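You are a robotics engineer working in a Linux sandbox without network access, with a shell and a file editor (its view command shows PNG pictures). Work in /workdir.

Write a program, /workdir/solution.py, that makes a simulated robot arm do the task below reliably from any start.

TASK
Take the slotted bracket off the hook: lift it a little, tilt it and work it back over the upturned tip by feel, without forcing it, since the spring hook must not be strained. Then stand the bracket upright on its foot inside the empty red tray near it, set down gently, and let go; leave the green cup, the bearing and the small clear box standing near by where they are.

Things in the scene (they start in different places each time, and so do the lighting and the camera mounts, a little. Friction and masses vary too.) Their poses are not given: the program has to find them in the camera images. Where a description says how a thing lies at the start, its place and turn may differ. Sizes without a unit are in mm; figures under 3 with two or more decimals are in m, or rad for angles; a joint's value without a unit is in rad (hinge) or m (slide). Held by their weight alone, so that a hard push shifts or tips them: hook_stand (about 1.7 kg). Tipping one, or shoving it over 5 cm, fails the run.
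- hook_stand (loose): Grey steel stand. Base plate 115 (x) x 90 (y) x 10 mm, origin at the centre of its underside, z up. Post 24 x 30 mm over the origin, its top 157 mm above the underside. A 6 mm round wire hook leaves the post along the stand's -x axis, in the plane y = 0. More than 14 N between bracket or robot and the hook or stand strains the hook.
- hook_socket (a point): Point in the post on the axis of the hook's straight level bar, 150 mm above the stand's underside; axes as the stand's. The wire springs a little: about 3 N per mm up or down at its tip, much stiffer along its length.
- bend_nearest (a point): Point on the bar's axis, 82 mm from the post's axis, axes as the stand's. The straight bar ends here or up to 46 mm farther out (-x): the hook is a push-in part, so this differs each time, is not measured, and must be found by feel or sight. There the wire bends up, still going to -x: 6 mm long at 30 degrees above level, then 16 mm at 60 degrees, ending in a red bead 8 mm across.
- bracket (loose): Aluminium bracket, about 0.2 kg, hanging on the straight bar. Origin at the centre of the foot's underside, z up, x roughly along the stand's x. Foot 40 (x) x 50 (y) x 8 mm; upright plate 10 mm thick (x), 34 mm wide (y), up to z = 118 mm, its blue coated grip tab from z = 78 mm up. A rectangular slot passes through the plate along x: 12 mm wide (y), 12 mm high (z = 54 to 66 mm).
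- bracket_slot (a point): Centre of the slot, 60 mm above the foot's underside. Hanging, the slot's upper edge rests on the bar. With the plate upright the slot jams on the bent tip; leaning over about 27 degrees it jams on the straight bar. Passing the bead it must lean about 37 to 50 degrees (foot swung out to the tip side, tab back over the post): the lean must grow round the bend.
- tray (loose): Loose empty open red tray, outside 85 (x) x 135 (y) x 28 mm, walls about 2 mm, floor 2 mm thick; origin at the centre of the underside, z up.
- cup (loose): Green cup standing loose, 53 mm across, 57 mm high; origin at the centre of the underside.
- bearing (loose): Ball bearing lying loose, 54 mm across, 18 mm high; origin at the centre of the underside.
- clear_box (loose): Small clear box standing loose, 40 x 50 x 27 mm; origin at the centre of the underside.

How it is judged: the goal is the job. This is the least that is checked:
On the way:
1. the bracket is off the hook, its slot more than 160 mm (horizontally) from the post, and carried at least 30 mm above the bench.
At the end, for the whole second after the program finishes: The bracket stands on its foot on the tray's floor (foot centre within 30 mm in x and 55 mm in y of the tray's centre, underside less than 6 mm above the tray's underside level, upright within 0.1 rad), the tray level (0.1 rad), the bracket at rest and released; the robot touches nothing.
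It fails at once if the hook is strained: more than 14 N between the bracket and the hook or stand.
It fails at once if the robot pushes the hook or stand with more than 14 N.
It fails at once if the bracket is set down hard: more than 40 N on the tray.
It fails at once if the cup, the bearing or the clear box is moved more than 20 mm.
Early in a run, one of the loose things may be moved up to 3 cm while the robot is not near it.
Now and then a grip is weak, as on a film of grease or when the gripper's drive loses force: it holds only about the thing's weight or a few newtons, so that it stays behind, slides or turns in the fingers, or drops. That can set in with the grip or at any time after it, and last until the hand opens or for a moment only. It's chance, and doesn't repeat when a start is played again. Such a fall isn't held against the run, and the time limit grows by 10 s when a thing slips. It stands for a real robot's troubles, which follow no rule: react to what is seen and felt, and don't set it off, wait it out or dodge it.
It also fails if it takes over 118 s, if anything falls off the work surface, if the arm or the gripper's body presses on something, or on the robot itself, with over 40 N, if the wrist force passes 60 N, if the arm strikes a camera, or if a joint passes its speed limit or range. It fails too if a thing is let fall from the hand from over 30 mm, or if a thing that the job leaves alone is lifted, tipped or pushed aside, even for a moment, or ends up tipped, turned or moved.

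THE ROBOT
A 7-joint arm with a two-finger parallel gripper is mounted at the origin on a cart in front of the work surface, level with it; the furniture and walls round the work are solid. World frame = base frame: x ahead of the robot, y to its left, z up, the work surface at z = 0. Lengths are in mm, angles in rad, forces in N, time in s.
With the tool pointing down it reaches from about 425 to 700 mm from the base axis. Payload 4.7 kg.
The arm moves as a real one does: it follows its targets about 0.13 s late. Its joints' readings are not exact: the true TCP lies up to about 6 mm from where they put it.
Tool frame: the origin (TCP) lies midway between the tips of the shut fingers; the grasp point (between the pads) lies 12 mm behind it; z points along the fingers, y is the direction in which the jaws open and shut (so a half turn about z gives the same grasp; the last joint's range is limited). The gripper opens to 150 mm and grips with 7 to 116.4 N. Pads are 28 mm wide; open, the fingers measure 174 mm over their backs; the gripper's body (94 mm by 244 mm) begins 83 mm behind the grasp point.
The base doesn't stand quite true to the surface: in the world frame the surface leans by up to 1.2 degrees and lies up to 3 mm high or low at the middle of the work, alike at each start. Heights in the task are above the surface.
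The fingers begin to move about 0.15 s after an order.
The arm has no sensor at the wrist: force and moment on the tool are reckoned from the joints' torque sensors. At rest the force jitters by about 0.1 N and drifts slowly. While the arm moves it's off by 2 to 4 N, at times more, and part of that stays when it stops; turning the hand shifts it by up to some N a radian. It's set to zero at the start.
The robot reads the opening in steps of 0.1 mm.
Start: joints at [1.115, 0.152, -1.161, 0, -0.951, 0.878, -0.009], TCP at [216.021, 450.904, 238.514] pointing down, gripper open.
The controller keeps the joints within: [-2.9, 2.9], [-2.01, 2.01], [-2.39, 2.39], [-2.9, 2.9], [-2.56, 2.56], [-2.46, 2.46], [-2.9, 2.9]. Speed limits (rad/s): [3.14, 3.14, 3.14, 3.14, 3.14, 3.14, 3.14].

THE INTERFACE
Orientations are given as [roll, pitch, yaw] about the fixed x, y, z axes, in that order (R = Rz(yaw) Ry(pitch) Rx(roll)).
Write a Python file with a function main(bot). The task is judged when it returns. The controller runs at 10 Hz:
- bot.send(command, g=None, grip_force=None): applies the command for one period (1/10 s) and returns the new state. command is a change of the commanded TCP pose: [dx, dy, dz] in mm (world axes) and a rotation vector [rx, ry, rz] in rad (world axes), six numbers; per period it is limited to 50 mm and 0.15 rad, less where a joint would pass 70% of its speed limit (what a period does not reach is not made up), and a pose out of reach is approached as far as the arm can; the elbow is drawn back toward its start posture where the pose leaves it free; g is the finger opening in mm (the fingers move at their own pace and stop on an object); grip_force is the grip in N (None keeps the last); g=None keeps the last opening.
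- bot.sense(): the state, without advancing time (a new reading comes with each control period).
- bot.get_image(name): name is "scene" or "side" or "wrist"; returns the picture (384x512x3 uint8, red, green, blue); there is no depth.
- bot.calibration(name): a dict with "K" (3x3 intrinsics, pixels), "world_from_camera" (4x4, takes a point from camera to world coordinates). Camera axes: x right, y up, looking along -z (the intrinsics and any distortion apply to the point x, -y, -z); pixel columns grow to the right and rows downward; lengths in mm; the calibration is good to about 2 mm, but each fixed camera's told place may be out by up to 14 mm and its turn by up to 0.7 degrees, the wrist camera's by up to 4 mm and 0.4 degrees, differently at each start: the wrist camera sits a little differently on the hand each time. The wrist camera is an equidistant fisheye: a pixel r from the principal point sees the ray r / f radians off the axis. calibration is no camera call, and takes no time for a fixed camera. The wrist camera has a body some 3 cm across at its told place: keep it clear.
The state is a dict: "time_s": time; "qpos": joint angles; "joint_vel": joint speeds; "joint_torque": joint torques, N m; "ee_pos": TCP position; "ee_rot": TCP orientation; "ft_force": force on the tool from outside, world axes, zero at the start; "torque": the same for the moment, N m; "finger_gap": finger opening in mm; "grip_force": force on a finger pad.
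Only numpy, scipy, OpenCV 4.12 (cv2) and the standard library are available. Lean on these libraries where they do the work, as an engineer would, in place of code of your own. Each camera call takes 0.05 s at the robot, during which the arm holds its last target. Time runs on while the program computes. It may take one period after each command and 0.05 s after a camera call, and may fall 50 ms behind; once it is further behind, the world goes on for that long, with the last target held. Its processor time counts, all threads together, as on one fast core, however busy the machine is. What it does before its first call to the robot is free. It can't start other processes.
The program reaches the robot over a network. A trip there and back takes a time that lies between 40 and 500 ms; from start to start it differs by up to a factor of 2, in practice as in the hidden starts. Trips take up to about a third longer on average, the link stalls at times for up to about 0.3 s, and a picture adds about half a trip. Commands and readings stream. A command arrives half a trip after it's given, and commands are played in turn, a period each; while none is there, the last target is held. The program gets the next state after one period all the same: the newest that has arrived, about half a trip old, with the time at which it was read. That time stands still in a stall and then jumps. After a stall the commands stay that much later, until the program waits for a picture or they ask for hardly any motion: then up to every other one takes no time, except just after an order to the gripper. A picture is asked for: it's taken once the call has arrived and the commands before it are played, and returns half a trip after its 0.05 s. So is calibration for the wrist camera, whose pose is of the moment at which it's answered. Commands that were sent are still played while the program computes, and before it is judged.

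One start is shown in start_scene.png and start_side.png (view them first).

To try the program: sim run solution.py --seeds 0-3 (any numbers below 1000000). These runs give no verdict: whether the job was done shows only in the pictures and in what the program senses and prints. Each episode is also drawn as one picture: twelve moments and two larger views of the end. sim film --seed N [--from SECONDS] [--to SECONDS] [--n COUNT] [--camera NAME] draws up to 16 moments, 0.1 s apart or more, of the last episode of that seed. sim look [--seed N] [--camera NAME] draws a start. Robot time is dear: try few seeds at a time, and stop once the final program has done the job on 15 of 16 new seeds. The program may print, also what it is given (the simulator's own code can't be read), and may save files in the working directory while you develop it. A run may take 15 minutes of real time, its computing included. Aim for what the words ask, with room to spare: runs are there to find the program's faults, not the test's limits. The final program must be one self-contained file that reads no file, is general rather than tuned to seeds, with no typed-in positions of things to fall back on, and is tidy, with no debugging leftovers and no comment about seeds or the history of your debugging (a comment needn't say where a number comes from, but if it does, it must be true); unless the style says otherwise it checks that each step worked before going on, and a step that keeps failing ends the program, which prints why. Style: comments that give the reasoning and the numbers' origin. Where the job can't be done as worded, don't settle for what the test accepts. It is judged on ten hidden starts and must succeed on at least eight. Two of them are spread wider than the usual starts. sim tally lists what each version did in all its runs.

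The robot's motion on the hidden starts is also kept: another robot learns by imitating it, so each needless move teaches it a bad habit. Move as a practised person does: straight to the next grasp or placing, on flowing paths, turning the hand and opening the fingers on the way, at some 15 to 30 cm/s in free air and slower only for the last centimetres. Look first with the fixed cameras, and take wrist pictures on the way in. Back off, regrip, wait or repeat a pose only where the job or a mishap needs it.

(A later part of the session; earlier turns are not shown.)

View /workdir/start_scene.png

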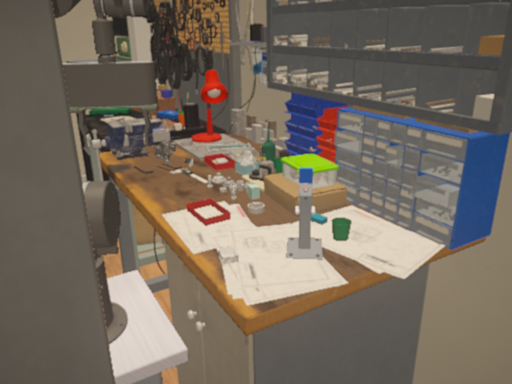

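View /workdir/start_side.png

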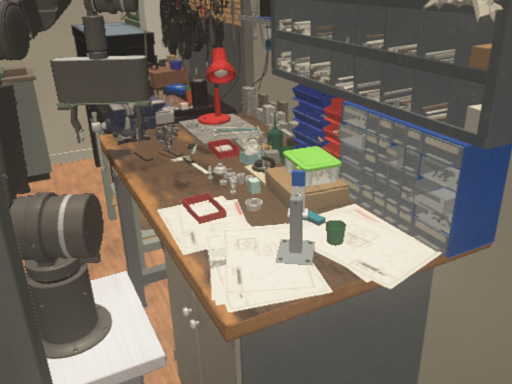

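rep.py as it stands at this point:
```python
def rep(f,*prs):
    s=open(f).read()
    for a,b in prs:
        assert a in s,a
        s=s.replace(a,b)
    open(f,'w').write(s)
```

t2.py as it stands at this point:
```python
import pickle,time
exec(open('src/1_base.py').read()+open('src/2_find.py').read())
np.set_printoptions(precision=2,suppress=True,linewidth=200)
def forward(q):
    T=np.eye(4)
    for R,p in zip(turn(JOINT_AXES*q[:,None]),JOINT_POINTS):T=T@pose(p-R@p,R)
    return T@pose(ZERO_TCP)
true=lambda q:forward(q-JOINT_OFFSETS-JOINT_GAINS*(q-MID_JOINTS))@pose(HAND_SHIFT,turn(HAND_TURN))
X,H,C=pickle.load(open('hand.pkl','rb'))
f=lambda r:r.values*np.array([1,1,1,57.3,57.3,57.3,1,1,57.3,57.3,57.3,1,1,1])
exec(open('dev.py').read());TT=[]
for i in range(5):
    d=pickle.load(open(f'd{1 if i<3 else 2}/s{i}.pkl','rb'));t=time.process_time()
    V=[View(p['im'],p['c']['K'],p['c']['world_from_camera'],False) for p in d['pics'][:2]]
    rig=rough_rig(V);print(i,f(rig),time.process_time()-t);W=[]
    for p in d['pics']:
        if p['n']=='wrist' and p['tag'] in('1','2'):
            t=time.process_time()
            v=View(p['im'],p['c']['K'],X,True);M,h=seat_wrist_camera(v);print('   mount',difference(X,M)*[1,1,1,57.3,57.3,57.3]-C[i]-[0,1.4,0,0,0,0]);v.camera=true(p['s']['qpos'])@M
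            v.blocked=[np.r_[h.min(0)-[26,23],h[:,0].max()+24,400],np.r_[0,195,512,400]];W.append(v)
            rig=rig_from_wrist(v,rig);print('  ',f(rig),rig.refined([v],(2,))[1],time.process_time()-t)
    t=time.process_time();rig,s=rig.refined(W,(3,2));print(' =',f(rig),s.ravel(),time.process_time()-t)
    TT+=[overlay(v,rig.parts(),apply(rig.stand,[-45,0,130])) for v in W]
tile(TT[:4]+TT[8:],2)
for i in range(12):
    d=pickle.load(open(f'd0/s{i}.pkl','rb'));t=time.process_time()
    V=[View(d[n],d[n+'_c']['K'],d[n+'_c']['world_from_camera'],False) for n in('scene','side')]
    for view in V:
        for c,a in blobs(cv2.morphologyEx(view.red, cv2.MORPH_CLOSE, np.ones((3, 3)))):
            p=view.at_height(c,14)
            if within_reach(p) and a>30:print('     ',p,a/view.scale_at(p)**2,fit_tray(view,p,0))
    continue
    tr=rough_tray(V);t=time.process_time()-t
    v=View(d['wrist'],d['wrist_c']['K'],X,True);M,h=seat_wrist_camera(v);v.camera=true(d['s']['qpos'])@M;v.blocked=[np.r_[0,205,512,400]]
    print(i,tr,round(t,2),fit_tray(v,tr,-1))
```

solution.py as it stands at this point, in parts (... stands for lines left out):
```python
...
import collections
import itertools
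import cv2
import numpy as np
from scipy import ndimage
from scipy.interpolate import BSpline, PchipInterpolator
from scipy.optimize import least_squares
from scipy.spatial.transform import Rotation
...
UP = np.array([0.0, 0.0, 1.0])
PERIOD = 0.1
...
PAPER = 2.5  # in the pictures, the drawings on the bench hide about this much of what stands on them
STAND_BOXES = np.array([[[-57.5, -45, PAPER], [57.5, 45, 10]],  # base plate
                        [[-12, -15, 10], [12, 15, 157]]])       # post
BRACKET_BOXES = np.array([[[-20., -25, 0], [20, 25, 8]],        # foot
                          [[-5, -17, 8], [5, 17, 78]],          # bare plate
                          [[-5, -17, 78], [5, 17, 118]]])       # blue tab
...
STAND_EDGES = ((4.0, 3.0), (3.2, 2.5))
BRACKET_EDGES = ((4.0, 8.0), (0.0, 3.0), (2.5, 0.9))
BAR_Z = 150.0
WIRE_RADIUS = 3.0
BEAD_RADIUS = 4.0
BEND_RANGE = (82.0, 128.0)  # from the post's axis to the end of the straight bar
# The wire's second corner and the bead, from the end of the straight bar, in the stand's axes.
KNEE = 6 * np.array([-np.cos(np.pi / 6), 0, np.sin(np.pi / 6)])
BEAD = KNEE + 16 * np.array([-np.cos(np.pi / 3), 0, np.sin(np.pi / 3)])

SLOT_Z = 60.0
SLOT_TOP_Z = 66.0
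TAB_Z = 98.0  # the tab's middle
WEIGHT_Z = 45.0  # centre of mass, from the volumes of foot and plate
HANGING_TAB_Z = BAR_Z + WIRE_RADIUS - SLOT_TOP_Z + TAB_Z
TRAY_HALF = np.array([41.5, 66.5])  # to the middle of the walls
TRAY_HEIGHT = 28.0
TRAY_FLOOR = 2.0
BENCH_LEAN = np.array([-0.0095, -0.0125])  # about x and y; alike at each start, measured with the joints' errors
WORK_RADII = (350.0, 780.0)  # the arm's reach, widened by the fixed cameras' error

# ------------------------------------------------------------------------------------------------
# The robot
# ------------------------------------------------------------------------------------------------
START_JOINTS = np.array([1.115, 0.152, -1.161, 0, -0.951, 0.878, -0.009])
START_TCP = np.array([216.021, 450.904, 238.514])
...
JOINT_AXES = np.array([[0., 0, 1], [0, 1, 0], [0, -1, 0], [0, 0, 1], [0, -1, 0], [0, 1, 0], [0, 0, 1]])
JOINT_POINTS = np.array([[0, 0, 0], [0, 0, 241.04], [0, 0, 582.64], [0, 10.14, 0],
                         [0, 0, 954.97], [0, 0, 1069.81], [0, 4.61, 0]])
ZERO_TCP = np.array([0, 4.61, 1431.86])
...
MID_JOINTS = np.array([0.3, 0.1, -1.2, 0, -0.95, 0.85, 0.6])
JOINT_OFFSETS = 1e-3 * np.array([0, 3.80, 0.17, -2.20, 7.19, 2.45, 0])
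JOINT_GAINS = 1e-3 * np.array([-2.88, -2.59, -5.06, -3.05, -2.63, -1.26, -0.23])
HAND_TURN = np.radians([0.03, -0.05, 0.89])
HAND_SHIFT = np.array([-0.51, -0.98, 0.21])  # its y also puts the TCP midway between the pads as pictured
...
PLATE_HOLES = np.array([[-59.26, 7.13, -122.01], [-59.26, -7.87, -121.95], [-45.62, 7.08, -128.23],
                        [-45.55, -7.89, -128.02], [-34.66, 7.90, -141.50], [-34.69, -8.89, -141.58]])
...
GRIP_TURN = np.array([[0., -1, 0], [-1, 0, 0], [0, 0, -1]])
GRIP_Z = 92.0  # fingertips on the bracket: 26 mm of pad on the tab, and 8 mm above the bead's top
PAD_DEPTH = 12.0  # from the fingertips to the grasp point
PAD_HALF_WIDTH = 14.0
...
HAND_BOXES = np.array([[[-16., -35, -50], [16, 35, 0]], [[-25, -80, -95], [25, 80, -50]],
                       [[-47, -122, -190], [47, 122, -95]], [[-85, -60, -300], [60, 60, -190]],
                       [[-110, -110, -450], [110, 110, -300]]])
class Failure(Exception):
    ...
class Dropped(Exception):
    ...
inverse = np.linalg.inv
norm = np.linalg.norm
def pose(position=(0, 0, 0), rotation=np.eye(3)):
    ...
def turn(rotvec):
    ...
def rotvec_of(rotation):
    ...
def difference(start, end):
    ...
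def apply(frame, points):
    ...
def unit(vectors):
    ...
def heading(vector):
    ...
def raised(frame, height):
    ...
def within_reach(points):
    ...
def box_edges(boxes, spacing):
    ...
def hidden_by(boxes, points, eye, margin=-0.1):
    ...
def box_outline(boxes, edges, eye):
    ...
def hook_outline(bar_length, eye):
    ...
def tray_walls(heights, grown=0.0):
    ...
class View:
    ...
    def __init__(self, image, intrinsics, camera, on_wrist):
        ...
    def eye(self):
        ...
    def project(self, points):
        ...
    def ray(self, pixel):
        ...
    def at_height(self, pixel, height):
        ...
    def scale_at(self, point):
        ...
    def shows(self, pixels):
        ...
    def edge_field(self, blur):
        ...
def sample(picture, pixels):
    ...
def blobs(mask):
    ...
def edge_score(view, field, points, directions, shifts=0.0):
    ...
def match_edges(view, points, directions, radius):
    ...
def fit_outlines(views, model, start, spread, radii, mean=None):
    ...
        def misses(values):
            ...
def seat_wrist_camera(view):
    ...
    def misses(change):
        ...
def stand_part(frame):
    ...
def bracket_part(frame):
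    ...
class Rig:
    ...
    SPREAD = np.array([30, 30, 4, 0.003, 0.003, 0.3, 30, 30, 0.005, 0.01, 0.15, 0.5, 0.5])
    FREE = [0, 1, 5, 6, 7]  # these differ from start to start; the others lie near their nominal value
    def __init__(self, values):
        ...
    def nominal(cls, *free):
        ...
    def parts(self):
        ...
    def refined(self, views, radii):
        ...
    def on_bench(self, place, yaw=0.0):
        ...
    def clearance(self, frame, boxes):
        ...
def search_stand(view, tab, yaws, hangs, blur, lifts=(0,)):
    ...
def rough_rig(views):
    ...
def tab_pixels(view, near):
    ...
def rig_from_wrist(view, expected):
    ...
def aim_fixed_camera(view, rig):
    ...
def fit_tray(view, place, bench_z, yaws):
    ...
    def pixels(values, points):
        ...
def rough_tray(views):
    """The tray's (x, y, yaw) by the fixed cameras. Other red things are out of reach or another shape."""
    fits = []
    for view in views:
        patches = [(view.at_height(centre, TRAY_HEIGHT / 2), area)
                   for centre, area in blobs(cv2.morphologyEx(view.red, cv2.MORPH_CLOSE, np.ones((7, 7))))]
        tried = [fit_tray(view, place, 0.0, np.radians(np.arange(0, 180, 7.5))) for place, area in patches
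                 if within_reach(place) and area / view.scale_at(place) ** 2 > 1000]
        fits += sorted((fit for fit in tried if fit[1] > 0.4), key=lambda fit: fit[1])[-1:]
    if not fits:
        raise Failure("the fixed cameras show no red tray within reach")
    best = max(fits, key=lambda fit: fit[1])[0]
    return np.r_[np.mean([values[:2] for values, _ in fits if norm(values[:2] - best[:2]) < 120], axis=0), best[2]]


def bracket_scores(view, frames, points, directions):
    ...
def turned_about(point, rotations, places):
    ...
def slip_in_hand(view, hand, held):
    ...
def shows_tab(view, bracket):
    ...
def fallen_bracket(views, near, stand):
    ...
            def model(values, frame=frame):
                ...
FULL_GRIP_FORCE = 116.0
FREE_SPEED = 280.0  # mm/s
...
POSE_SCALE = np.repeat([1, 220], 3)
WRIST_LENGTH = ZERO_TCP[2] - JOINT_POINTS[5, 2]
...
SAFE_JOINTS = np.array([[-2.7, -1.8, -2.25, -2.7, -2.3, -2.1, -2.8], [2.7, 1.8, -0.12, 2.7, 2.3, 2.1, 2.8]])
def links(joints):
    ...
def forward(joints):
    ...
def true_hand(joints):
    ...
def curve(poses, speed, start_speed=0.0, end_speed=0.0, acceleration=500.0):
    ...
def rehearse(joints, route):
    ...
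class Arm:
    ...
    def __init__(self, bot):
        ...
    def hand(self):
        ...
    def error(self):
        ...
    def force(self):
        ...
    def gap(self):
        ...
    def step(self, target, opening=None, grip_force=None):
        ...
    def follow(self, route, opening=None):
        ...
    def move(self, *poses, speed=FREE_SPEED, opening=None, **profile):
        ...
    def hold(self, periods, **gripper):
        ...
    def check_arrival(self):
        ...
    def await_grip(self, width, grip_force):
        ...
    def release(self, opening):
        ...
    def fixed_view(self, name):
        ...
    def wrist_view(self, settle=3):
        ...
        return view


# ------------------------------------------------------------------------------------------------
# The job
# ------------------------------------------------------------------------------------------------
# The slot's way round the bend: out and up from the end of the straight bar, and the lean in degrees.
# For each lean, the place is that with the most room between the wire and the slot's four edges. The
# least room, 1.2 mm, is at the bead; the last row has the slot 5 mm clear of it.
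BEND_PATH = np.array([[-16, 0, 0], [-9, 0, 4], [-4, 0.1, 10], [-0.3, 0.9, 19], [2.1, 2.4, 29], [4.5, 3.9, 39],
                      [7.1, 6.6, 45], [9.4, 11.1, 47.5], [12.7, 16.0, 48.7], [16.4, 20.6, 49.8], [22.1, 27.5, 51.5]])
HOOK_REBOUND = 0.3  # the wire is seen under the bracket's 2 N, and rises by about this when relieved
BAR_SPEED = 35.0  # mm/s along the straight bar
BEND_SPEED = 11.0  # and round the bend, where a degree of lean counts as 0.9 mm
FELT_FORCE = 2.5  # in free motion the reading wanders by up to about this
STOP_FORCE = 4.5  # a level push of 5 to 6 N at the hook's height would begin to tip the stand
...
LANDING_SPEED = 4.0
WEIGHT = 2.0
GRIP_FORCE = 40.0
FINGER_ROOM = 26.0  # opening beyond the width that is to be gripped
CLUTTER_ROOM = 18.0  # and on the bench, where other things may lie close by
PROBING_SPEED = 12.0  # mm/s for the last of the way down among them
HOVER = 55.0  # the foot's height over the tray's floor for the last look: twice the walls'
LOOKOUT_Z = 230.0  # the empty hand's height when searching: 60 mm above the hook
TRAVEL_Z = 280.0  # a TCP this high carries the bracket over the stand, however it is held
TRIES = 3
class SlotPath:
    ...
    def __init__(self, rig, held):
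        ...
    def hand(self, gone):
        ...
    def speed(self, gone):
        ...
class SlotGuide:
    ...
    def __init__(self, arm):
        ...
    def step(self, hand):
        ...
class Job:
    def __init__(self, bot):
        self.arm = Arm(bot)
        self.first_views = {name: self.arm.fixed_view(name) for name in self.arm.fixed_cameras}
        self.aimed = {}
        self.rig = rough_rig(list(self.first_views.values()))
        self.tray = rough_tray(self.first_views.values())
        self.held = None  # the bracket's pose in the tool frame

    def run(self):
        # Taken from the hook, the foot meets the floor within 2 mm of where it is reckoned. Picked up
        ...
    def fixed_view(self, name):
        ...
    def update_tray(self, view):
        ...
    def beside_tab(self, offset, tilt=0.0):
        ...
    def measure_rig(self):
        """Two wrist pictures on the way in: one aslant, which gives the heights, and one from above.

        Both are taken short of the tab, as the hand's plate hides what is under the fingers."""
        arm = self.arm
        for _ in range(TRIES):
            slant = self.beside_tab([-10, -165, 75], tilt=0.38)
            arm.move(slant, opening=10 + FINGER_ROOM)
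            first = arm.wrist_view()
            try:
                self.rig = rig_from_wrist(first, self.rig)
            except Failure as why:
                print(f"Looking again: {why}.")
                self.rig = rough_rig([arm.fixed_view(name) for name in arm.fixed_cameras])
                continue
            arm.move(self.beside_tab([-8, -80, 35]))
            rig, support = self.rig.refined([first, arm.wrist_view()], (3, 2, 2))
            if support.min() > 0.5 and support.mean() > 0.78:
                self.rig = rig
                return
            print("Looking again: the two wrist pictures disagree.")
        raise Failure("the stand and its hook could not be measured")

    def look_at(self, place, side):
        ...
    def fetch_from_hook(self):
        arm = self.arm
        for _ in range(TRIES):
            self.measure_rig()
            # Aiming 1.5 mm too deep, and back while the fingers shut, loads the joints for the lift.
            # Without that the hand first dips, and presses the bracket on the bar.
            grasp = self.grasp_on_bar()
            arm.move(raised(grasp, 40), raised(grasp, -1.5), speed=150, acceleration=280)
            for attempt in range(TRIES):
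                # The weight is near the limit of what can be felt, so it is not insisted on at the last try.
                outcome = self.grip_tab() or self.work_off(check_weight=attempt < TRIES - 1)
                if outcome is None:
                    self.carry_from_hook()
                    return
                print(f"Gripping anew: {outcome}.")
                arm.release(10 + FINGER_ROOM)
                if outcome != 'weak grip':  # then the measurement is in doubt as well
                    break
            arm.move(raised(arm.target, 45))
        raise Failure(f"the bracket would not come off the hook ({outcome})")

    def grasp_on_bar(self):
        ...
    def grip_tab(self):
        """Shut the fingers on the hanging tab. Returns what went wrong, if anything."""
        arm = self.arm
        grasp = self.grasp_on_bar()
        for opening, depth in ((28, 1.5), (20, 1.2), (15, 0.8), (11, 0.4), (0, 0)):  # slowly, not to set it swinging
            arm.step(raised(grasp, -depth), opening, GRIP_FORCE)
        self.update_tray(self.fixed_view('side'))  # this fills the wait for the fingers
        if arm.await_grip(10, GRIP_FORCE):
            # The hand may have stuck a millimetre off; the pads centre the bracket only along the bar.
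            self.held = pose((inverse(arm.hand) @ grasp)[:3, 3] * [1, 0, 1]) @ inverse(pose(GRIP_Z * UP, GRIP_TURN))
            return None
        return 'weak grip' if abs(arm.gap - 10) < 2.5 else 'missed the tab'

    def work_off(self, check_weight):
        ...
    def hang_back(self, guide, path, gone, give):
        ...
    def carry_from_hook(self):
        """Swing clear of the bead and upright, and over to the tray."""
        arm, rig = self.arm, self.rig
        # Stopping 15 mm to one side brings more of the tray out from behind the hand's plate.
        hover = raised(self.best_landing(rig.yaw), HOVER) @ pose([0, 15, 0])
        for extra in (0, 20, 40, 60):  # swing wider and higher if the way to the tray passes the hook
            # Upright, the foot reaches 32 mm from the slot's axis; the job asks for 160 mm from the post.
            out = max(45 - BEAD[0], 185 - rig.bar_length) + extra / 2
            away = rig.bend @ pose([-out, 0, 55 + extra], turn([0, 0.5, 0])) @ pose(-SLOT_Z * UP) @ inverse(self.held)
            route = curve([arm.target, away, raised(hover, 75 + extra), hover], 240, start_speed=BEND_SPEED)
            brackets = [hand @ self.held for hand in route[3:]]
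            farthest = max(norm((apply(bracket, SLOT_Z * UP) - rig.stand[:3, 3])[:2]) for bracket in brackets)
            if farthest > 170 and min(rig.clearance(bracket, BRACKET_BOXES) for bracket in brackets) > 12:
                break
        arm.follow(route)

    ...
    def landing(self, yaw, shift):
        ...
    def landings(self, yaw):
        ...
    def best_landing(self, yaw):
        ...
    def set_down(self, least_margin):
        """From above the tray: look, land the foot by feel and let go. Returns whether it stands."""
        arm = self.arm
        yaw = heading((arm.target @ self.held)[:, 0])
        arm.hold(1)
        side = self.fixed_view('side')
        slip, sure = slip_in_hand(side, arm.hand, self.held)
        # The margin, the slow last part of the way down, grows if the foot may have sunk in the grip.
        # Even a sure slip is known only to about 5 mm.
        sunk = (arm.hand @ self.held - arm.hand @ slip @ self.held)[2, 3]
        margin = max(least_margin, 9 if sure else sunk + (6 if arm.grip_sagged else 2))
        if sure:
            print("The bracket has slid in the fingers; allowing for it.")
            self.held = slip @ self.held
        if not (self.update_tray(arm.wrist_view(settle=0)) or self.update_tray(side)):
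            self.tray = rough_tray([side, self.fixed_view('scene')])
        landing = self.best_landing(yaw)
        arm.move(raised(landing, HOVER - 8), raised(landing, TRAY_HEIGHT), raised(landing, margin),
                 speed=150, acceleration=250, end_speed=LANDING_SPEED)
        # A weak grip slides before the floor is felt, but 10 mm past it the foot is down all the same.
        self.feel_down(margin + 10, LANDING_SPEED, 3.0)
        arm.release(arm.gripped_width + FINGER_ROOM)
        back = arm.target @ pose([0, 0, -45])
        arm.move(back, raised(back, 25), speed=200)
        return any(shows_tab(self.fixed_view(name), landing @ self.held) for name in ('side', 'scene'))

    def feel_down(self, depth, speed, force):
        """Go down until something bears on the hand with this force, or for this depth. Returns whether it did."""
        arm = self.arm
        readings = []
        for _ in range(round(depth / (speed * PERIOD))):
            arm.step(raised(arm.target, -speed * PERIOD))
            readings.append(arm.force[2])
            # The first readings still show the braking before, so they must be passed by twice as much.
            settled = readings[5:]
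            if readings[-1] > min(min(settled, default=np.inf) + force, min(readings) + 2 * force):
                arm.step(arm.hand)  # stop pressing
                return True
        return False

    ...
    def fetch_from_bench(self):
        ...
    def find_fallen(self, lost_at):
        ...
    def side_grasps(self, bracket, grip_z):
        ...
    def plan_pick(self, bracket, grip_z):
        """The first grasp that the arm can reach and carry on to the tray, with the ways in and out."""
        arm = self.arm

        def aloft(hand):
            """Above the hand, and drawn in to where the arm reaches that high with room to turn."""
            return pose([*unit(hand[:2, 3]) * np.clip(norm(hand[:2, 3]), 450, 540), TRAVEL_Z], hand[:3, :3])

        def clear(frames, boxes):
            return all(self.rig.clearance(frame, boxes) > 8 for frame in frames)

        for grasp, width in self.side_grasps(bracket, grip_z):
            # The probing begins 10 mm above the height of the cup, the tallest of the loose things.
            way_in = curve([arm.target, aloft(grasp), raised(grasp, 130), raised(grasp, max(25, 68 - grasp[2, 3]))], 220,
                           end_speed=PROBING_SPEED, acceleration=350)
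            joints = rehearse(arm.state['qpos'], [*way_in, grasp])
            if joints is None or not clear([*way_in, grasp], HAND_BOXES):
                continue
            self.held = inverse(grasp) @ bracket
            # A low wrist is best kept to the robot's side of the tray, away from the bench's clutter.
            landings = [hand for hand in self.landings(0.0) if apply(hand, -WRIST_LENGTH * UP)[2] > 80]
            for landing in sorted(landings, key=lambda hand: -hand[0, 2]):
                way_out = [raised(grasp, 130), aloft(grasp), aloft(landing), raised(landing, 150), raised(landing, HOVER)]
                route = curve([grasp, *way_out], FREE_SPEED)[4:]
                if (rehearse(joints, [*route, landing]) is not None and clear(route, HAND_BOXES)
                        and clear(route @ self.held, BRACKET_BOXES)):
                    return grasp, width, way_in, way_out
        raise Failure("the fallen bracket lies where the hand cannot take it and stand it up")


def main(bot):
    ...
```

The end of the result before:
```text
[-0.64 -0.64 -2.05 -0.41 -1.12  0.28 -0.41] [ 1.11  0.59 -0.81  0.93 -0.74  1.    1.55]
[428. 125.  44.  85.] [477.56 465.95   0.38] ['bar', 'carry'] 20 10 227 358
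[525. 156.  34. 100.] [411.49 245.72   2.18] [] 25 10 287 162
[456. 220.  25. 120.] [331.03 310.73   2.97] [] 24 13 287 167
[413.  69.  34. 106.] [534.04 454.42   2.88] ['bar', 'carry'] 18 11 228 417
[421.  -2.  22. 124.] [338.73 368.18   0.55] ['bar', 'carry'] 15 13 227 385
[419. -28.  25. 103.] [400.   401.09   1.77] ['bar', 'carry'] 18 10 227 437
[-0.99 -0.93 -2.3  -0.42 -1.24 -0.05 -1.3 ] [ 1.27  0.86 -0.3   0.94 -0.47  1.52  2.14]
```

```bash
cd /workdir; python3 - <<'E'
from rep import rep
rep('src/4_job.py',("+ extra / 2","+ extra"),("support.min() > 0.5 and support.mean() > 0.78:","support.min() > 0.35 and support.mean() > 0.75:"),
("            if support.min()","            # A good fit finds some 95% of the outlines; a pale foot on paper may lose part of its own.\n            if support.min()"),
("""            # The first readings still show the braking before, so they must be passed by twice as much.
            settled = readings[5:]
            if readings[-1] > min(""","""            # The first readings still show the braking before, so they must be passed by twice as much.
            # A jolt in a joint can spoil one reading, so it takes two.
            settled = readings[5:]
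            if min(readings[-2:]) > min("""),("LANDING_SPEED, 3.0)","LANDING_SPEED, FELT_FORCE)"),
("""        self.tray = rough_tray(self.first_views.values())
""","""        try:
            self.tray = rough_tray(self.first_views.values())
        except Failure:  # the post may hide it from both fixed cameras, which stand close together
            self.tray = rough_tray([self.arm.wrist_view(settle=0)])
"""),
("the place is that with the most room between the wire and the slot's four edges. The\n# least","the place is about that with the most room between the wire and the slot's edges. The\n# least"),
("the tallest of the loose things","the tallest of the small things"),("10 + FINGER_ROOM","THICKNESS + FINGER_ROOM"),("await_grip(10,","await_grip(THICKNESS,"),("arm.gap - 10)","arm.gap - THICKNESS)"))
rep('src/2_find.py',("the fixed cameras show no red tray within reach","no red tray is to be seen within reach"),("The tray's (x, y, yaw) by the fixed cameras.","The tray's (x, y, yaw), wherever it is."))
rep('src/1_base.py',("SLOT_Z = 60.0","THICKNESS = 10.0\nSLOT_Z = 60.0"),("BENCH_LEAN = np.array([-0.0095, -0.0125])  # about x and y; alike at each start, measured with the joints' errors","# The bench's lean about x and y is alike at each start. This is the stand's, as fitted along with the\n# joints' errors below; each run refines it.\nBENCH_LEAN = np.array([-0.0095, -0.0125])"))
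E
cat src/*.py > solution.py; awk 'length>120{print FILENAME":"FNR": "length}' src/*.py; wc -l solution.py; python3 - <<'E'
import re
s=open('solution.py').read()
for n in set(re.findall(r'^([A-Z_]+) =',s,re.M)+re.findall(r'def (\w+)',s)+re.findall(r'self\.(\w+) =',s)):
    if len(re.findall(r'\b'+n+r'\b',s))<2:print('unused',n)
E
cat src/3_arm.py; head -c 18500 src/4_job.py
```

```text
src/4_job.py:374: 121
src/4_job.py:404: 121
src/4_job.py:413: 122
1266 solution.py
unused main
# ------------------------------------------------------------------------------------------------
# The arm
# ------------------------------------------------------------------------------------------------
FULL_GRIP_FORCE = 116.0
FREE_SPEED = 280.0  # mm/s
# A radian counts as 220 mm, which at that speed keeps a turn under the 0.15 rad a period allows.
POSE_SCALE = np.repeat([1, 220], 3)
WRIST_LENGTH = ZERO_TCP[2] - JOINT_POINTS[5, 2]
# A little inside the controller's ranges, with the elbow bent, and short of the 2.27 rad of the sixth
# joint at which the outstretched arm was felt to touch something.
SAFE_JOINTS = np.array([[-2.7, -1.8, -2.25, -2.7, -2.3, -2.1, -2.8], [2.7, 1.8, -0.12, 2.7, 2.3, 2.1, 2.8]])


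def links(joints):
    """How each link has moved from where it is with all joints at zero."""
    return list(itertools.accumulate((pose(point - rotation @ point, rotation) for rotation, point
                                      in zip(turn(JOINT_AXES * joints[:, None]), JOINT_POINTS)), np.matmul))


def forward(joints):
    """The TCP's pose as the controller reckons it."""
    return links(joints)[-1] @ pose(ZERO_TCP)


def true_hand(joints):
    """Where the TCP really is at these joint readings."""
    corrected = joints - JOINT_OFFSETS - JOINT_GAINS * (joints - MID_JOINTS)
    return forward(corrected) @ pose(HAND_SHIFT, turn(HAND_TURN))


def curve(poses, speed, start_speed=0.0, end_speed=0.0, acceleration=500.0):
    """One pose per period on a smooth curve from the first pose to the last, steered by those between."""
    first = poses[0]
    controls = np.array([difference(first, each) for each in poses])
    degree = min(2, len(poses) - 1)
    spline = BSpline(np.r_[[0] * degree, np.linspace(0, 1, len(poses) - degree + 1), [1] * degree], controls, degree)
    places = np.linspace(0, 1, 300)
    steps = np.diff(spline(places), axis=0) * POSE_SCALE
    lengths = norm(steps, axis=1) + 1e-9
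    gone = np.r_[0, np.cumsum(lengths)]
    # Squared speed: capped at the ends and in tight turns, and nowhere changing faster than allowed.
    radii = lengths[1:] / (norm(np.diff(unit(steps), axis=0), axis=1) + 1e-12)
    caps = np.r_[start_speed ** 2, np.minimum(speed ** 2, 1.5 * acceleration * (radii + 0.5)), end_speed ** 2]
    speeds = np.sqrt((caps + 2 * acceleration * np.abs(gone - gone[:, None])).min(1))
    times = np.r_[0, np.cumsum(2 * lengths / (speeds[1:] + speeds[:-1]))]
    ticks = np.linspace(0, times[-1], int(np.ceil(times[-1] / PERIOD)) + 1)
    # A mean over three periods eases into the braking; begun abruptly, it makes the arm sway by 5 mm.
    progress = np.convolve(np.pad(np.interp(ticks, times, gone), (1, 2), 'edge'), np.ones(3) / 3, 'valid')
    return [pose(first[:3, 3] + change[:3], turn(change[3:]) @ first[:3, :3])
            for change in spline(np.interp(progress, gone, places))]


def rehearse(joints, route):
    """About the joints with which the arm would end this route, or None if it cannot safely follow it."""
    for target in route:
        if norm(apply(target, -WRIST_LENGTH * UP)[:2]) < 280:  # the wrist would near the arm's own base
            return None
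        for _ in range(2):
            frames = links(joints)
            tcp = frames[-1] @ pose(ZERO_TCP)
            axes = np.array([frame[:3, :3] @ axis for frame, axis in zip(frames, JOINT_AXES)])
            levers = tcp[:3, 3] - [apply(frame, point) for frame, point in zip(frames, JOINT_POINTS)]
            jacobian = np.hstack([np.cross(axes, levers), axes]).T * POSE_SCALE[:, None]
            miss = difference(tcp, target) * POSE_SCALE
            homeward = 0.1 * (START_JOINTS - joints)  # the controller draws the free elbow back like this
            joints = joints + homeward + jacobian.T @ np.linalg.solve(jacobian @ jacobian.T + 25 * np.eye(6),
                                                                      miss - jacobian @ homeward)
        if norm(miss) > 15 or np.any(joints < SAFE_JOINTS[0]) or np.any(joints > SAFE_JOINTS[1]):
            return None
    return joints


class Arm:
    """The robot, commanded in true hand poses."""

    def __init__(self, bot):
        self.bot = bot
        self.state = bot.sense()
        self.commanded = pose(START_TCP, forward(START_JOINTS)[:3, :3])  # the sum of all commands so far
        self.target = self.commanded @ self.error
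        self.fixed_cameras = {name: bot.calibration(name) for name in ('scene', 'side')}
        told = bot.calibration('wrist')
        self.wrist_intrinsics = told['K']
        self.told_seat = inverse(forward(bot.sense()['qpos'])) @ told['world_from_camera']
        self.seat = self.holes = None
        self.gripped_width = self.firm_grip = None
        self.grip_sagged = False  # since the fingers last shut

    @property
    def hand(self):
        return true_hand(self.state['qpos'])

    @property
    def error(self):
        return inverse(forward(self.state['qpos'])) @ self.hand

    @property
    def force(self):
        return np.asarray(self.state['ft_force'])

    @property
    def gap(self):
        return self.state['finger_gap']

    def step(self, target, opening=None, grip_force=None):
        if self.gripped_width and self.grip_sagged:  # squeeze harder, as one does when a thing begins to slip
            grip_force = FULL_GRIP_FORCE
        commanded = target @ inverse(self.error)
        self.state = self.bot.send(difference(self.commanded, commanded), opening, grip_force)
        self.target, self.commanded = target, commanded
        if self.gripped_width:
            self.grip_sagged |= self.state['grip_force'] < 0.7 * self.firm_grip
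            if self.gap < self.gripped_width / 2:
                self.gripped_width = None
                raise Dropped

    def follow(self, route, opening=None):
        for target in route:
            self.step(target, opening)

    def move(self, *poses, speed=FREE_SPEED, opening=None, **profile):
        self.follow(curve([self.target, *poses], speed, **profile), opening)

    def hold(self, periods, **gripper):
        for _ in range(periods):
            self.step(self.target, **gripper)

    def check_arrival(self):
        """The controller drops what it cannot reach in a period. At rest the arm wanders only 1 mm, so
        a larger miss that lasts means this has happened, and the sum of commands must start afresh."""
        for _ in range(10):
            if norm(difference(self.commanded, forward(self.state['qpos'])) * POSE_SCALE) < 3:
                return
            self.hold(1)
        self.commanded, self.target = forward(self.state['qpos']), self.hand

    def await_grip(self, width, grip_force):
        """Wait for the closing fingers; whether they hold something of this width, and firmly."""
        for _ in range(12):  # the fingers' delay, the longest trip and a stall come to about a second
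            if self.state['grip_force'] > 0.8 * grip_force and abs(self.gap - width) < 0.25 * width:
                self.gripped_width, self.firm_grip, self.grip_sagged = width, grip_force, False
                return True
            self.hold(1)
        return False

    def release(self, opening):
        self.gripped_width = None
        clear = min(self.gap + 4, opening - 1)
        for _ in range(20):
            self.hold(1, opening=opening)
            if self.gap > clear:
                return
        raise Failure("the fingers do not open")

    def fixed_view(self, name):
        camera = self.fixed_cameras[name]
        image = self.bot.get_image(name)
        self.state = self.bot.sense()
        return View(image, camera['K'], camera['world_from_camera'], False)

    def wrist_view(self, settle=3):
        self.hold(settle)  # the arm lags its target by 0.13 s and should be still for the picture
        view = View(self.bot.get_image('wrist'), self.wrist_intrinsics, self.told_seat, True)
        self.state = self.bot.sense()
        self.check_arrival()
        if self.seat is None:
            self.seat, self.holes = seat_wrist_camera(view)
        view.camera = self.hand @ self.seat
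        # The plate reaches some 20 pixels beyond its holes; fingers and body fill the picture below.
        (left, top), (right, bottom) = self.holes.min(0), self.holes.max(0)
        reach = self.gap / 2 + 45
        tips = view.project(apply(self.hand, [[-17, reach, 0], [-17, -reach, 0]]))
        view.blocked = [(left - 26, top - 23, right + 23, np.inf), (tips[0, 0], tips[:, 1].min(), tips[1, 0], np.inf),
                        (0, bottom + 10, np.inf, np.inf)]
        return view


# ------------------------------------------------------------------------------------------------
# The job
# ------------------------------------------------------------------------------------------------
# The slot's way round the bend: out and up from the end of the straight bar, and the lean in degrees.
# For each lean, the place is about that with the most room between the wire and the slot's edges. The
# least room, 1.2 mm, is at the bead; the last row has the slot 5 mm clear of it.
BEND_PATH = np.array([[-16, 0, 0], [-9, 0, 4], [-4, 0.1, 10], [-0.3, 0.9, 19], [2.1, 2.4, 29], [4.5, 3.9, 39],
                      [7.1, 6.6, 45], [9.4, 11.1, 47.5], [12.7, 16.0, 48.7], [16.4, 20.6, 49.8], [22.1, 27.5, 51.5]])
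HOOK_REBOUND = 0.3  # the wire is seen under the bracket's 2 N, and rises by about this when relieved
BAR_SPEED = 35.0  # mm/s along the straight bar
BEND_SPEED = 11.0  # and round the bend, where a degree of lean counts as 0.9 mm
FELT_FORCE = 2.5  # in free motion the reading wanders by up to about this
STOP_FORCE = 4.5  # a level push of 5 to 6 N at the hook's height would begin to tip the stand
# The arm gives about 1 mm per 5 N and a touch is felt half a second late: this lands with some 10 N.
LANDING_SPEED = 4.0
WEIGHT = 2.0
GRIP_FORCE = 40.0
FINGER_ROOM = 26.0  # opening beyond the width that is to be gripped
CLUTTER_ROOM = 18.0  # and on the bench, where other things may lie close by
PROBING_SPEED = 12.0  # mm/s for the last of the way down among them
HOVER = 55.0  # the foot's height over the tray's floor for the last look: twice the walls'
LOOKOUT_Z = 230.0  # the empty hand's height when searching: 60 mm above the hook
TRAVEL_Z = 280.0  # a TCP this high carries the bracket over the stand, however it is held
TRIES = 3


class SlotPath:
    """Hand poses that lead the slot along the hook, by the distance gone."""

    def __init__(self, rig, held):
        self.hand_from_slot = pose(-SLOT_Z * UP) @ inverse(held)
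        knots = np.vstack([[-rig.bar_length, 0, 0], [BEND_PATH[0, 0] - 1, 0, 0], BEND_PATH])
        gone = np.r_[0, np.cumsum(norm(np.diff(knots, axis=0) * [1, 1, 0.9], axis=1))]
        self.bend = raised(rig.bend, HOOK_REBOUND)
        self.spline = PchipInterpolator(gone, knots)
        self.start = np.interp(rig.hang - rig.bar_length, knots[:, 0], gone)
        self.bar_end, self.bead, self.end = gone[2], gone[-2], gone[-1]

    def hand(self, gone):
        out, up, lean = self.spline(gone)
        return self.bend @ pose([-out, 0, up], turn([0, np.radians(lean), 0])) @ self.hand_from_slot

    def speed(self, gone):
        return min(BAR_SPEED, BEND_SPEED + 2 * max(0, self.bar_end + 4 - gone))


class SlotGuide:
    """Commands the hand so that the slot stays on its path although the joints stick.

    A joint that reverses in the tilt sticks until it is several mm behind at the hand. The readings
    show this, so each is compared with the command that it answers, and the miss is taken off the next."""

    def __init__(self, arm):
        self.arm = arm
        self.sent = collections.deque([arm.target], maxlen=12)  # covers the longest delay
        self.trim = np.zeros(3)

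    def step(self, hand):
        slot = pose((GRIP_Z - SLOT_Z) * UP)
        reached = self.arm.hand @ slot
        along, tilt_axis = reached[:3, 1], reached[:3, 0]
        miss = min((difference(sent @ slot, reached) for sent in self.sent),
                   key=lambda miss: np.hypot(miss[:3] @ along, 200 * miss[3:] @ tilt_axis))[:3]
        miss -= along * (miss @ along)
        # Only part of it, and smoothed, since the joint will break free and catch up. The first
        # readings still answer the lift, and are passed over.
        if len(self.sent) == self.sent.maxlen:
            self.trim += 0.5 * (np.clip(-0.55 * miss, -3, 3) - self.trim)
        self.sent.append(pose(self.trim) @ hand)
        self.arm.step(self.sent[-1])


class Job:
    def __init__(self, bot):
        self.arm = Arm(bot)
        self.first_views = {name: self.arm.fixed_view(name) for name in self.arm.fixed_cameras}
        self.aimed = {}
        self.rig = rough_rig(list(self.first_views.values()))
        try:
            self.tray = rough_tray(self.first_views.values())
        except Failure:  # the post may hide it from both fixed cameras, which stand close together
            self.tray = rough_tray([self.arm.wrist_view(settle=0)])
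        self.held = None  # the bracket's pose in the tool frame

    def run(self):
        # Taken from the hook, the foot meets the floor within 2 mm of where it is reckoned. Picked up
        # among other things, the bracket may have shifted in the grip by far more.
        fetch, margin = self.fetch_from_hook, 4.0
        for _ in range(TRIES):
            try:
                fetch()
                if self.set_down(margin):
                    return
                print("The bracket does not stand where it was put.")
            except Dropped:
                print("The bracket slipped out of the fingers.")
            fetch, margin = self.fetch_from_bench, 22.0
        raise Failure(f"the bracket is not standing in the tray after {TRIES} tries")

    # -- Looking ----------------------------------------------------------------------------------
    def fixed_view(self, name):
        view = self.arm.fixed_view(name)
        if name not in self.aimed:
            self.aimed[name] = aim_fixed_camera(view, self.rig)
        view.camera = self.aimed[name]
        return view

    def update_tray(self, view):
        """Find the tray again, since it may have been moved. Returns whether this picture shows it."""
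        tray, score = fit_tray(view, self.tray, self.rig.on_bench(self.tray)[2, 3],
                               self.tray[2] + np.radians(np.arange(-30, 31, 5)))
        if score > 0.65:
            self.tray = tray
        return score > 0.65

    def beside_tab(self, offset, tilt=0.0):
        return (pose(apply(self.rig.bracket, TAB_Z * UP), self.rig.stand[:3, :3])
                @ pose(offset, turn([tilt, 0, 0]) @ GRIP_TURN))

    def measure_rig(self):
        """Two wrist pictures on the way in: one aslant, which gives the heights, and one from above.

        Both are taken short of the tab, as the hand's plate hides what is under the fingers."""
        arm = self.arm
        for _ in range(TRIES):
            slant = self.beside_tab([-10, -165, 75], tilt=0.38)
            arm.move(slant, opening=THICKNESS + FINGER_ROOM)
            first = arm.wrist_view()
            try:
                self.rig = rig_from_wrist(first, self.rig)
            except Failure as why:
                print(f"Looking again: {why}.")
                self.rig = rough_rig([arm.fixed_view(name) for name in arm.fixed_cameras])
                continue
            arm.move(self.beside_tab([-8, -80, 35]))
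            rig, support = self.rig.refined([first, arm.wrist_view()], (3, 2, 2))
            # A good fit finds some 95% of the outlines; a pale foot on paper may lose part of its own.
            if support.min() > 0.35 and support.mean() > 0.75:
                self.rig = rig
                return
            print("Looking again: the two wrist pictures disagree.")
        raise Failure("the stand and its hook could not be measured")

    def look_at(self, place, side):
        """A wrist picture of a place on the bench, from above the stand's height and to one side."""
        arm = self.arm
        outward = unit(place * [1, 1, 0])
        tcp = outward * np.clip(norm(place[:2]) - 130, 400, 600) + side * np.cross(UP, outward) + LOOKOUT_Z * UP
        hand = pose(tcp, turn((heading(outward) - np.pi / 2) * UP) @ GRIP_TURN)
        for _ in range(4):  # aim the clear, upper part of the picture at the place
            camera = hand @ arm.seat
            aim = unit(camera[:3, :3] @ [0, 0.35, -1])
            hand = pose(tcp, turn(np.cross(aim, unit(place - camera[:3, 3]))) @ hand[:3, :3])
        arm.move(raised(arm.target, np.clip(LOOKOUT_Z - arm.target[2, 3], 0, 100)), hand)
        return arm.wrist_view(settle=4)

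    # -- Off the hook -----------------------------------------------------------------------------
    def fetch_from_hook(self):
        arm = self.arm
        for _ in range(TRIES):
            self.measure_rig()
            # Aiming 1.5 mm too deep, and back while the fingers shut, loads the joints for the lift.
            # Without that the hand first dips, and presses the bracket on the bar.
            grasp = self.grasp_on_bar()
            arm.move(raised(grasp, 40), raised(grasp, -1.5), speed=150, acceleration=280)
            for attempt in range(TRIES):
                # The weight is near the limit of what can be felt, so it is not insisted on at the last try.
                outcome = self.grip_tab() or self.work_off(check_weight=attempt < TRIES - 1)
                if outcome is None:
                    self.carry_from_hook()
                    return
                print(f"Gripping anew: {outcome}.")
                arm.release(THICKNESS + FINGER_ROOM)
                if outcome != 'weak grip':  # then the measurement is in doubt as well
                    break
            arm.move(raised(arm.target, 45))
        raise Failure(f"the bracket would not come off the hook ({outcome})")

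    def grasp_on_bar(self):
        """Square to the bar: the pads turn the bracket the few degrees that it may hang askew."""
        slot = pose(apply(self.rig.bracket, SLOT_Z * UP), self.rig.stand[:3, :3])
        return slot @ pose((GRIP_Z - SLOT_Z) * UP, GRIP_TURN)

    def grip_tab(self):
        """Shut the fingers on the hanging tab. Returns what went wrong, if anything."""
        arm = self.arm
        grasp = self.grasp_on_bar()
        for opening, depth in ((28, 1.5), (20, 1.2), (15, 0.8), (11, 0.4), (0, 0)):  # slowly, not to set it swinging
            arm.step(raised(grasp, -depth), opening, GRIP_FORCE)
        self.update_tray(self.fixed_view('side'))  # this fills the wait for the fingers
        if arm.await_grip(THICKNESS, GRIP_FORCE):
            # The hand may have stuck a millimetre off; the pads centre the bracket only along the bar.
            self.held = pose((inverse(arm.hand) @ grasp)[:3, 3] * [1, 0, 1]) @ inverse(pose(GRIP_Z * UP, GRIP_TURN))
            return None
        return 'weak grip' if abs(arm.gap - THICKNESS) < 2.5 else 'missed the tab'

    def work_off(self, check_weight):
        """Lift the slot to the wire's middle and lead it off the hook. Returns what went wrong, if anything.

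        In that case the bracket is back on the straight bar."""
        arm = self.arm
        path = SlotPath(self.rig, self.held)
        gone = furthest = path.start
        unloaded, grip_height = arm.force, arm.hand[2, 3]
        arm.move(path.hand(gone), speed=12, acceleration=100)
        # The force reading drifts by up to 6 N in the turn, so a push is what departs from its recent level.
        level = unloaded - WEIGHT * UP
        guide = SlotGuide(arm)
        loads = []
        give = np.zeros(3)
        speed = stalled = 0
        while gone < path.end:
            # The first readings after the lift show the weight, unless the bracket has stayed on the bar.
            if len(loads) < 4 and arm.hand[2, 3] > grip_height + 1.5:
                loads.append(unloaded[2] - arm.force[2])
            left_behind = check_weight and len(loads) == 4 and np.mean(loads) < 0.7 * WEIGHT
            # Even a moment's weakness may have let it slide. Once at the bead, though, going on is safer.
            weak = (left_behind or arm.grip_sagged) and gone < path.bead
            if weak or stalled > 4 / PERIOD:
                self.hang_back(guide, path, gone, give)
                return 'weak grip' if weak else 'the slot binds'
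            push = arm.force - level
            size = norm(push)
            level = level + push * (0.15 if size < FELT_FORCE else 0.05 / size)
            # Give way across the wire. At 3 N/mm and half a second's delay a higher gain would hunt.
            excess = unit(push) * max(0, size - FELT_FORCE)
            along = arm.target[:3, 1]
            give = 0.99 * give + 0.08 * (excess - along * (excess @ along))
            give *= min(1, 4 / (norm(give) + 1e-9))
            # Slow down as a push grows, stop at STOP_FORCE, and draw back beyond it.
            share = np.clip((STOP_FORCE - size) / (STOP_FORCE - FELT_FORCE), -0.5, 1)
            speed = min(speed + 7, share * (path.speed(gone) if share > 0 else BEND_SPEED))
            gone = np.clip(gone + speed * PERIOD, path.start, path.end)
            furthest, stalled = (gone, 0) if gone > furthest + 1 else (furthest, stalled + 1)
            guide.step(pose(give) @ path.hand(gone))
        return None

    def hang_back(self, guide, path, gone, give):
        """Go back the same way to the straight bar, and lower the bracket on to it."""
        while gone > path.bar_end:
            gone -= BEND_SPEED * PERIOD
            give = 0.9 * give
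            guide.step(pose(give) @ path.hand(gone))
        values = self.rig.values.copy()
        values[6], values[8:11] = gone, 0
        self.rig = Rig(values)
        self.arm.move(raised(self.grasp_on_bar(), 1), speed=10, acceleration=60)

    def carry_from_hook(self):
        """Swing clear of the bead and upright, and over to the tray."""
        arm, rig = self.arm, self.rig
        # Stopping 15 mm to one side brings more of the tray out from behind the hand's plate.
        hover = raised(self.best_landing(rig.yaw), HOVER) @ pose([0, 15, 0])
        for extra in (0, 20, 40, 60):  # swing wider and higher if the way to the tray passes the hook
            # Upright, the foot reaches 32 mm from the slot's axis; the job asks for 160 mm from the post.
            out = max(45 - BEAD[0], 185 - rig.bar_length) + extra
            away = rig.bend @ pose([-out, 0, 55 + extra], turn([0, 0.5, 0])) @ pose(-SLOT_Z * UP) @ inverse(self.held)
            route = curve([arm.target, away, raised(hover, 75 + extra), hover], 240, start_speed=BEND_SPEED)
            brackets = [hand @ self.held for hand in route[3:]]
            farthest = max(norm((apply(bracket, SLOT_Z * UP) - rig.stand[:3, 3])[:2]) for bracket in brackets)
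            if farthest > 170 and min(rig.clearance(bracket, BRACKET_BOXES) for bracket in brackets) > 12:
                break
        arm.follow(route)

    # -- Into the tray ----------------------------------------------------------------------------
    def landing(self, yaw, shift):
        """The hand's pose with the bracket standing in the tray, shifted along it from its middle."""
        place = apply(self.rig.on_bench(self.tray, self.tray[2]), [0, shift, 0])
        return self.rig.on_bench(place, yaw) @ pose(TRAY_FLOOR * UP) @ inverse(self.held)

    def landings(self, yaw):
        """Such poses that can be come down on clear of the stand, those nearest this yaw first."""
        clearance = self.rig.clearance
        for change in np.radians(sorted(range(-160, 181, 20), key=abs)):
            for hand in (self.landing(yaw + change, shift) for shift in (0, -25, 25)):
                if all(min(clearance(above, HAND_BOXES), clearance(above @ self.held, BRACKET_BOXES)) > 8
                       for above in (raised(hand, height) for height in range(0, 161, 40))):
                    yield hand
                    break

    def best_landing(self, yaw):
        for hand in self.landings(yaw):
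            return hand
        raise Failure("the stand leaves no room for the hand at the tray")

    def set_down(self, least_margin):
        """From above the tray: look, land the foot by feel and let go. Returns whether it stands."""
        arm = self.arm
        yaw = heading((arm.target @ self.held)[:, 0])
        arm.hold(1)
        side = self.fixed_view('side')
        slip, sure = slip_in_hand(side, arm.hand, self.held)
        # The margin, the slow last part of the way down, grows if the foot may have sunk in the grip.
        # Even a sure slip is known only to about 5 mm.
        sunk = (arm.hand @ self.held - arm.hand @ slip @ self.held)[2, 3]
        margin = max(least_margin, 9 if sure else sunk + (6 if arm.grip_sagged else 2))
        if sure:
            print("The bracket has slid in the fingers; allowing for it.")
            self.held = slip @ self.held
        if not (self.update_tray(arm.wrist_view(settle=0)) or self.update_tray(side)):
            self.tray = rough_tray([side, self.fixed_view('scene')])
        landing = self.best_landing(yaw)
        arm.move(raised(landing, HOVER - 8), raised(landing, TRAY_HEIGHT), raised(landing, margin),
                 speed=150, acceleration=250, end_speed=LANDING_SPEED)
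        # A weak grip slides before the floor is felt, but 10 mm past it the foot is down all the same.
        self.feel_down(margin + 10, LANDING_SPEED, FELT_FORCE)
        arm.release(arm.gripped_width + FINGER_ROOM)
        back = arm.target @ pose([0, 0, -45])
        arm.move(back, raised(back, 25), speed=200)
        return any(shows_tab(self.fixed_view(name), landing @ self.held) for name in ('side', 'scene'))

    def feel_down(self, depth, speed, force):
        """Go down until something bears on the hand with this force, or for this depth. Returns whether it did."""
        arm = self.arm
        readings = []
        for _ in range(round(depth / (speed * PERIOD))):
            arm.step(raised(arm.target, -speed * PERIOD))
            readings.append(arm.force[2])
            # The first readings still show the braking before, so they must be passed by twice as much.
            # A jolt in a joint can spoil one reading, so it takes two.
            settled = readings[5:]
            if min(readings[-2:]) > min(min(settled, default=np.inf) + force, min(readings) + 2 * force):
                arm.step(arm.hand)  # stop pressing
                return True
        return False

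    # -- After a fall -----------------------------------------------------------------------------
    def fetch_from_bench(self):
        """Find the fallen bracket, pick it up, and bring it upright over the tray."""
        arm = self.arm
        bracket = arm.hand @ self.held
        arm.release(THICKNESS + FINGER_ROOM)
        for grip_z in (84, 108, 66):  # if a grip fails something may be in the way, so the next is elsewhere
            bracket = self.find_fallen(self.rig.on_bench(apply(bracket, SLOT_Z * UP))[:3, 3])
```

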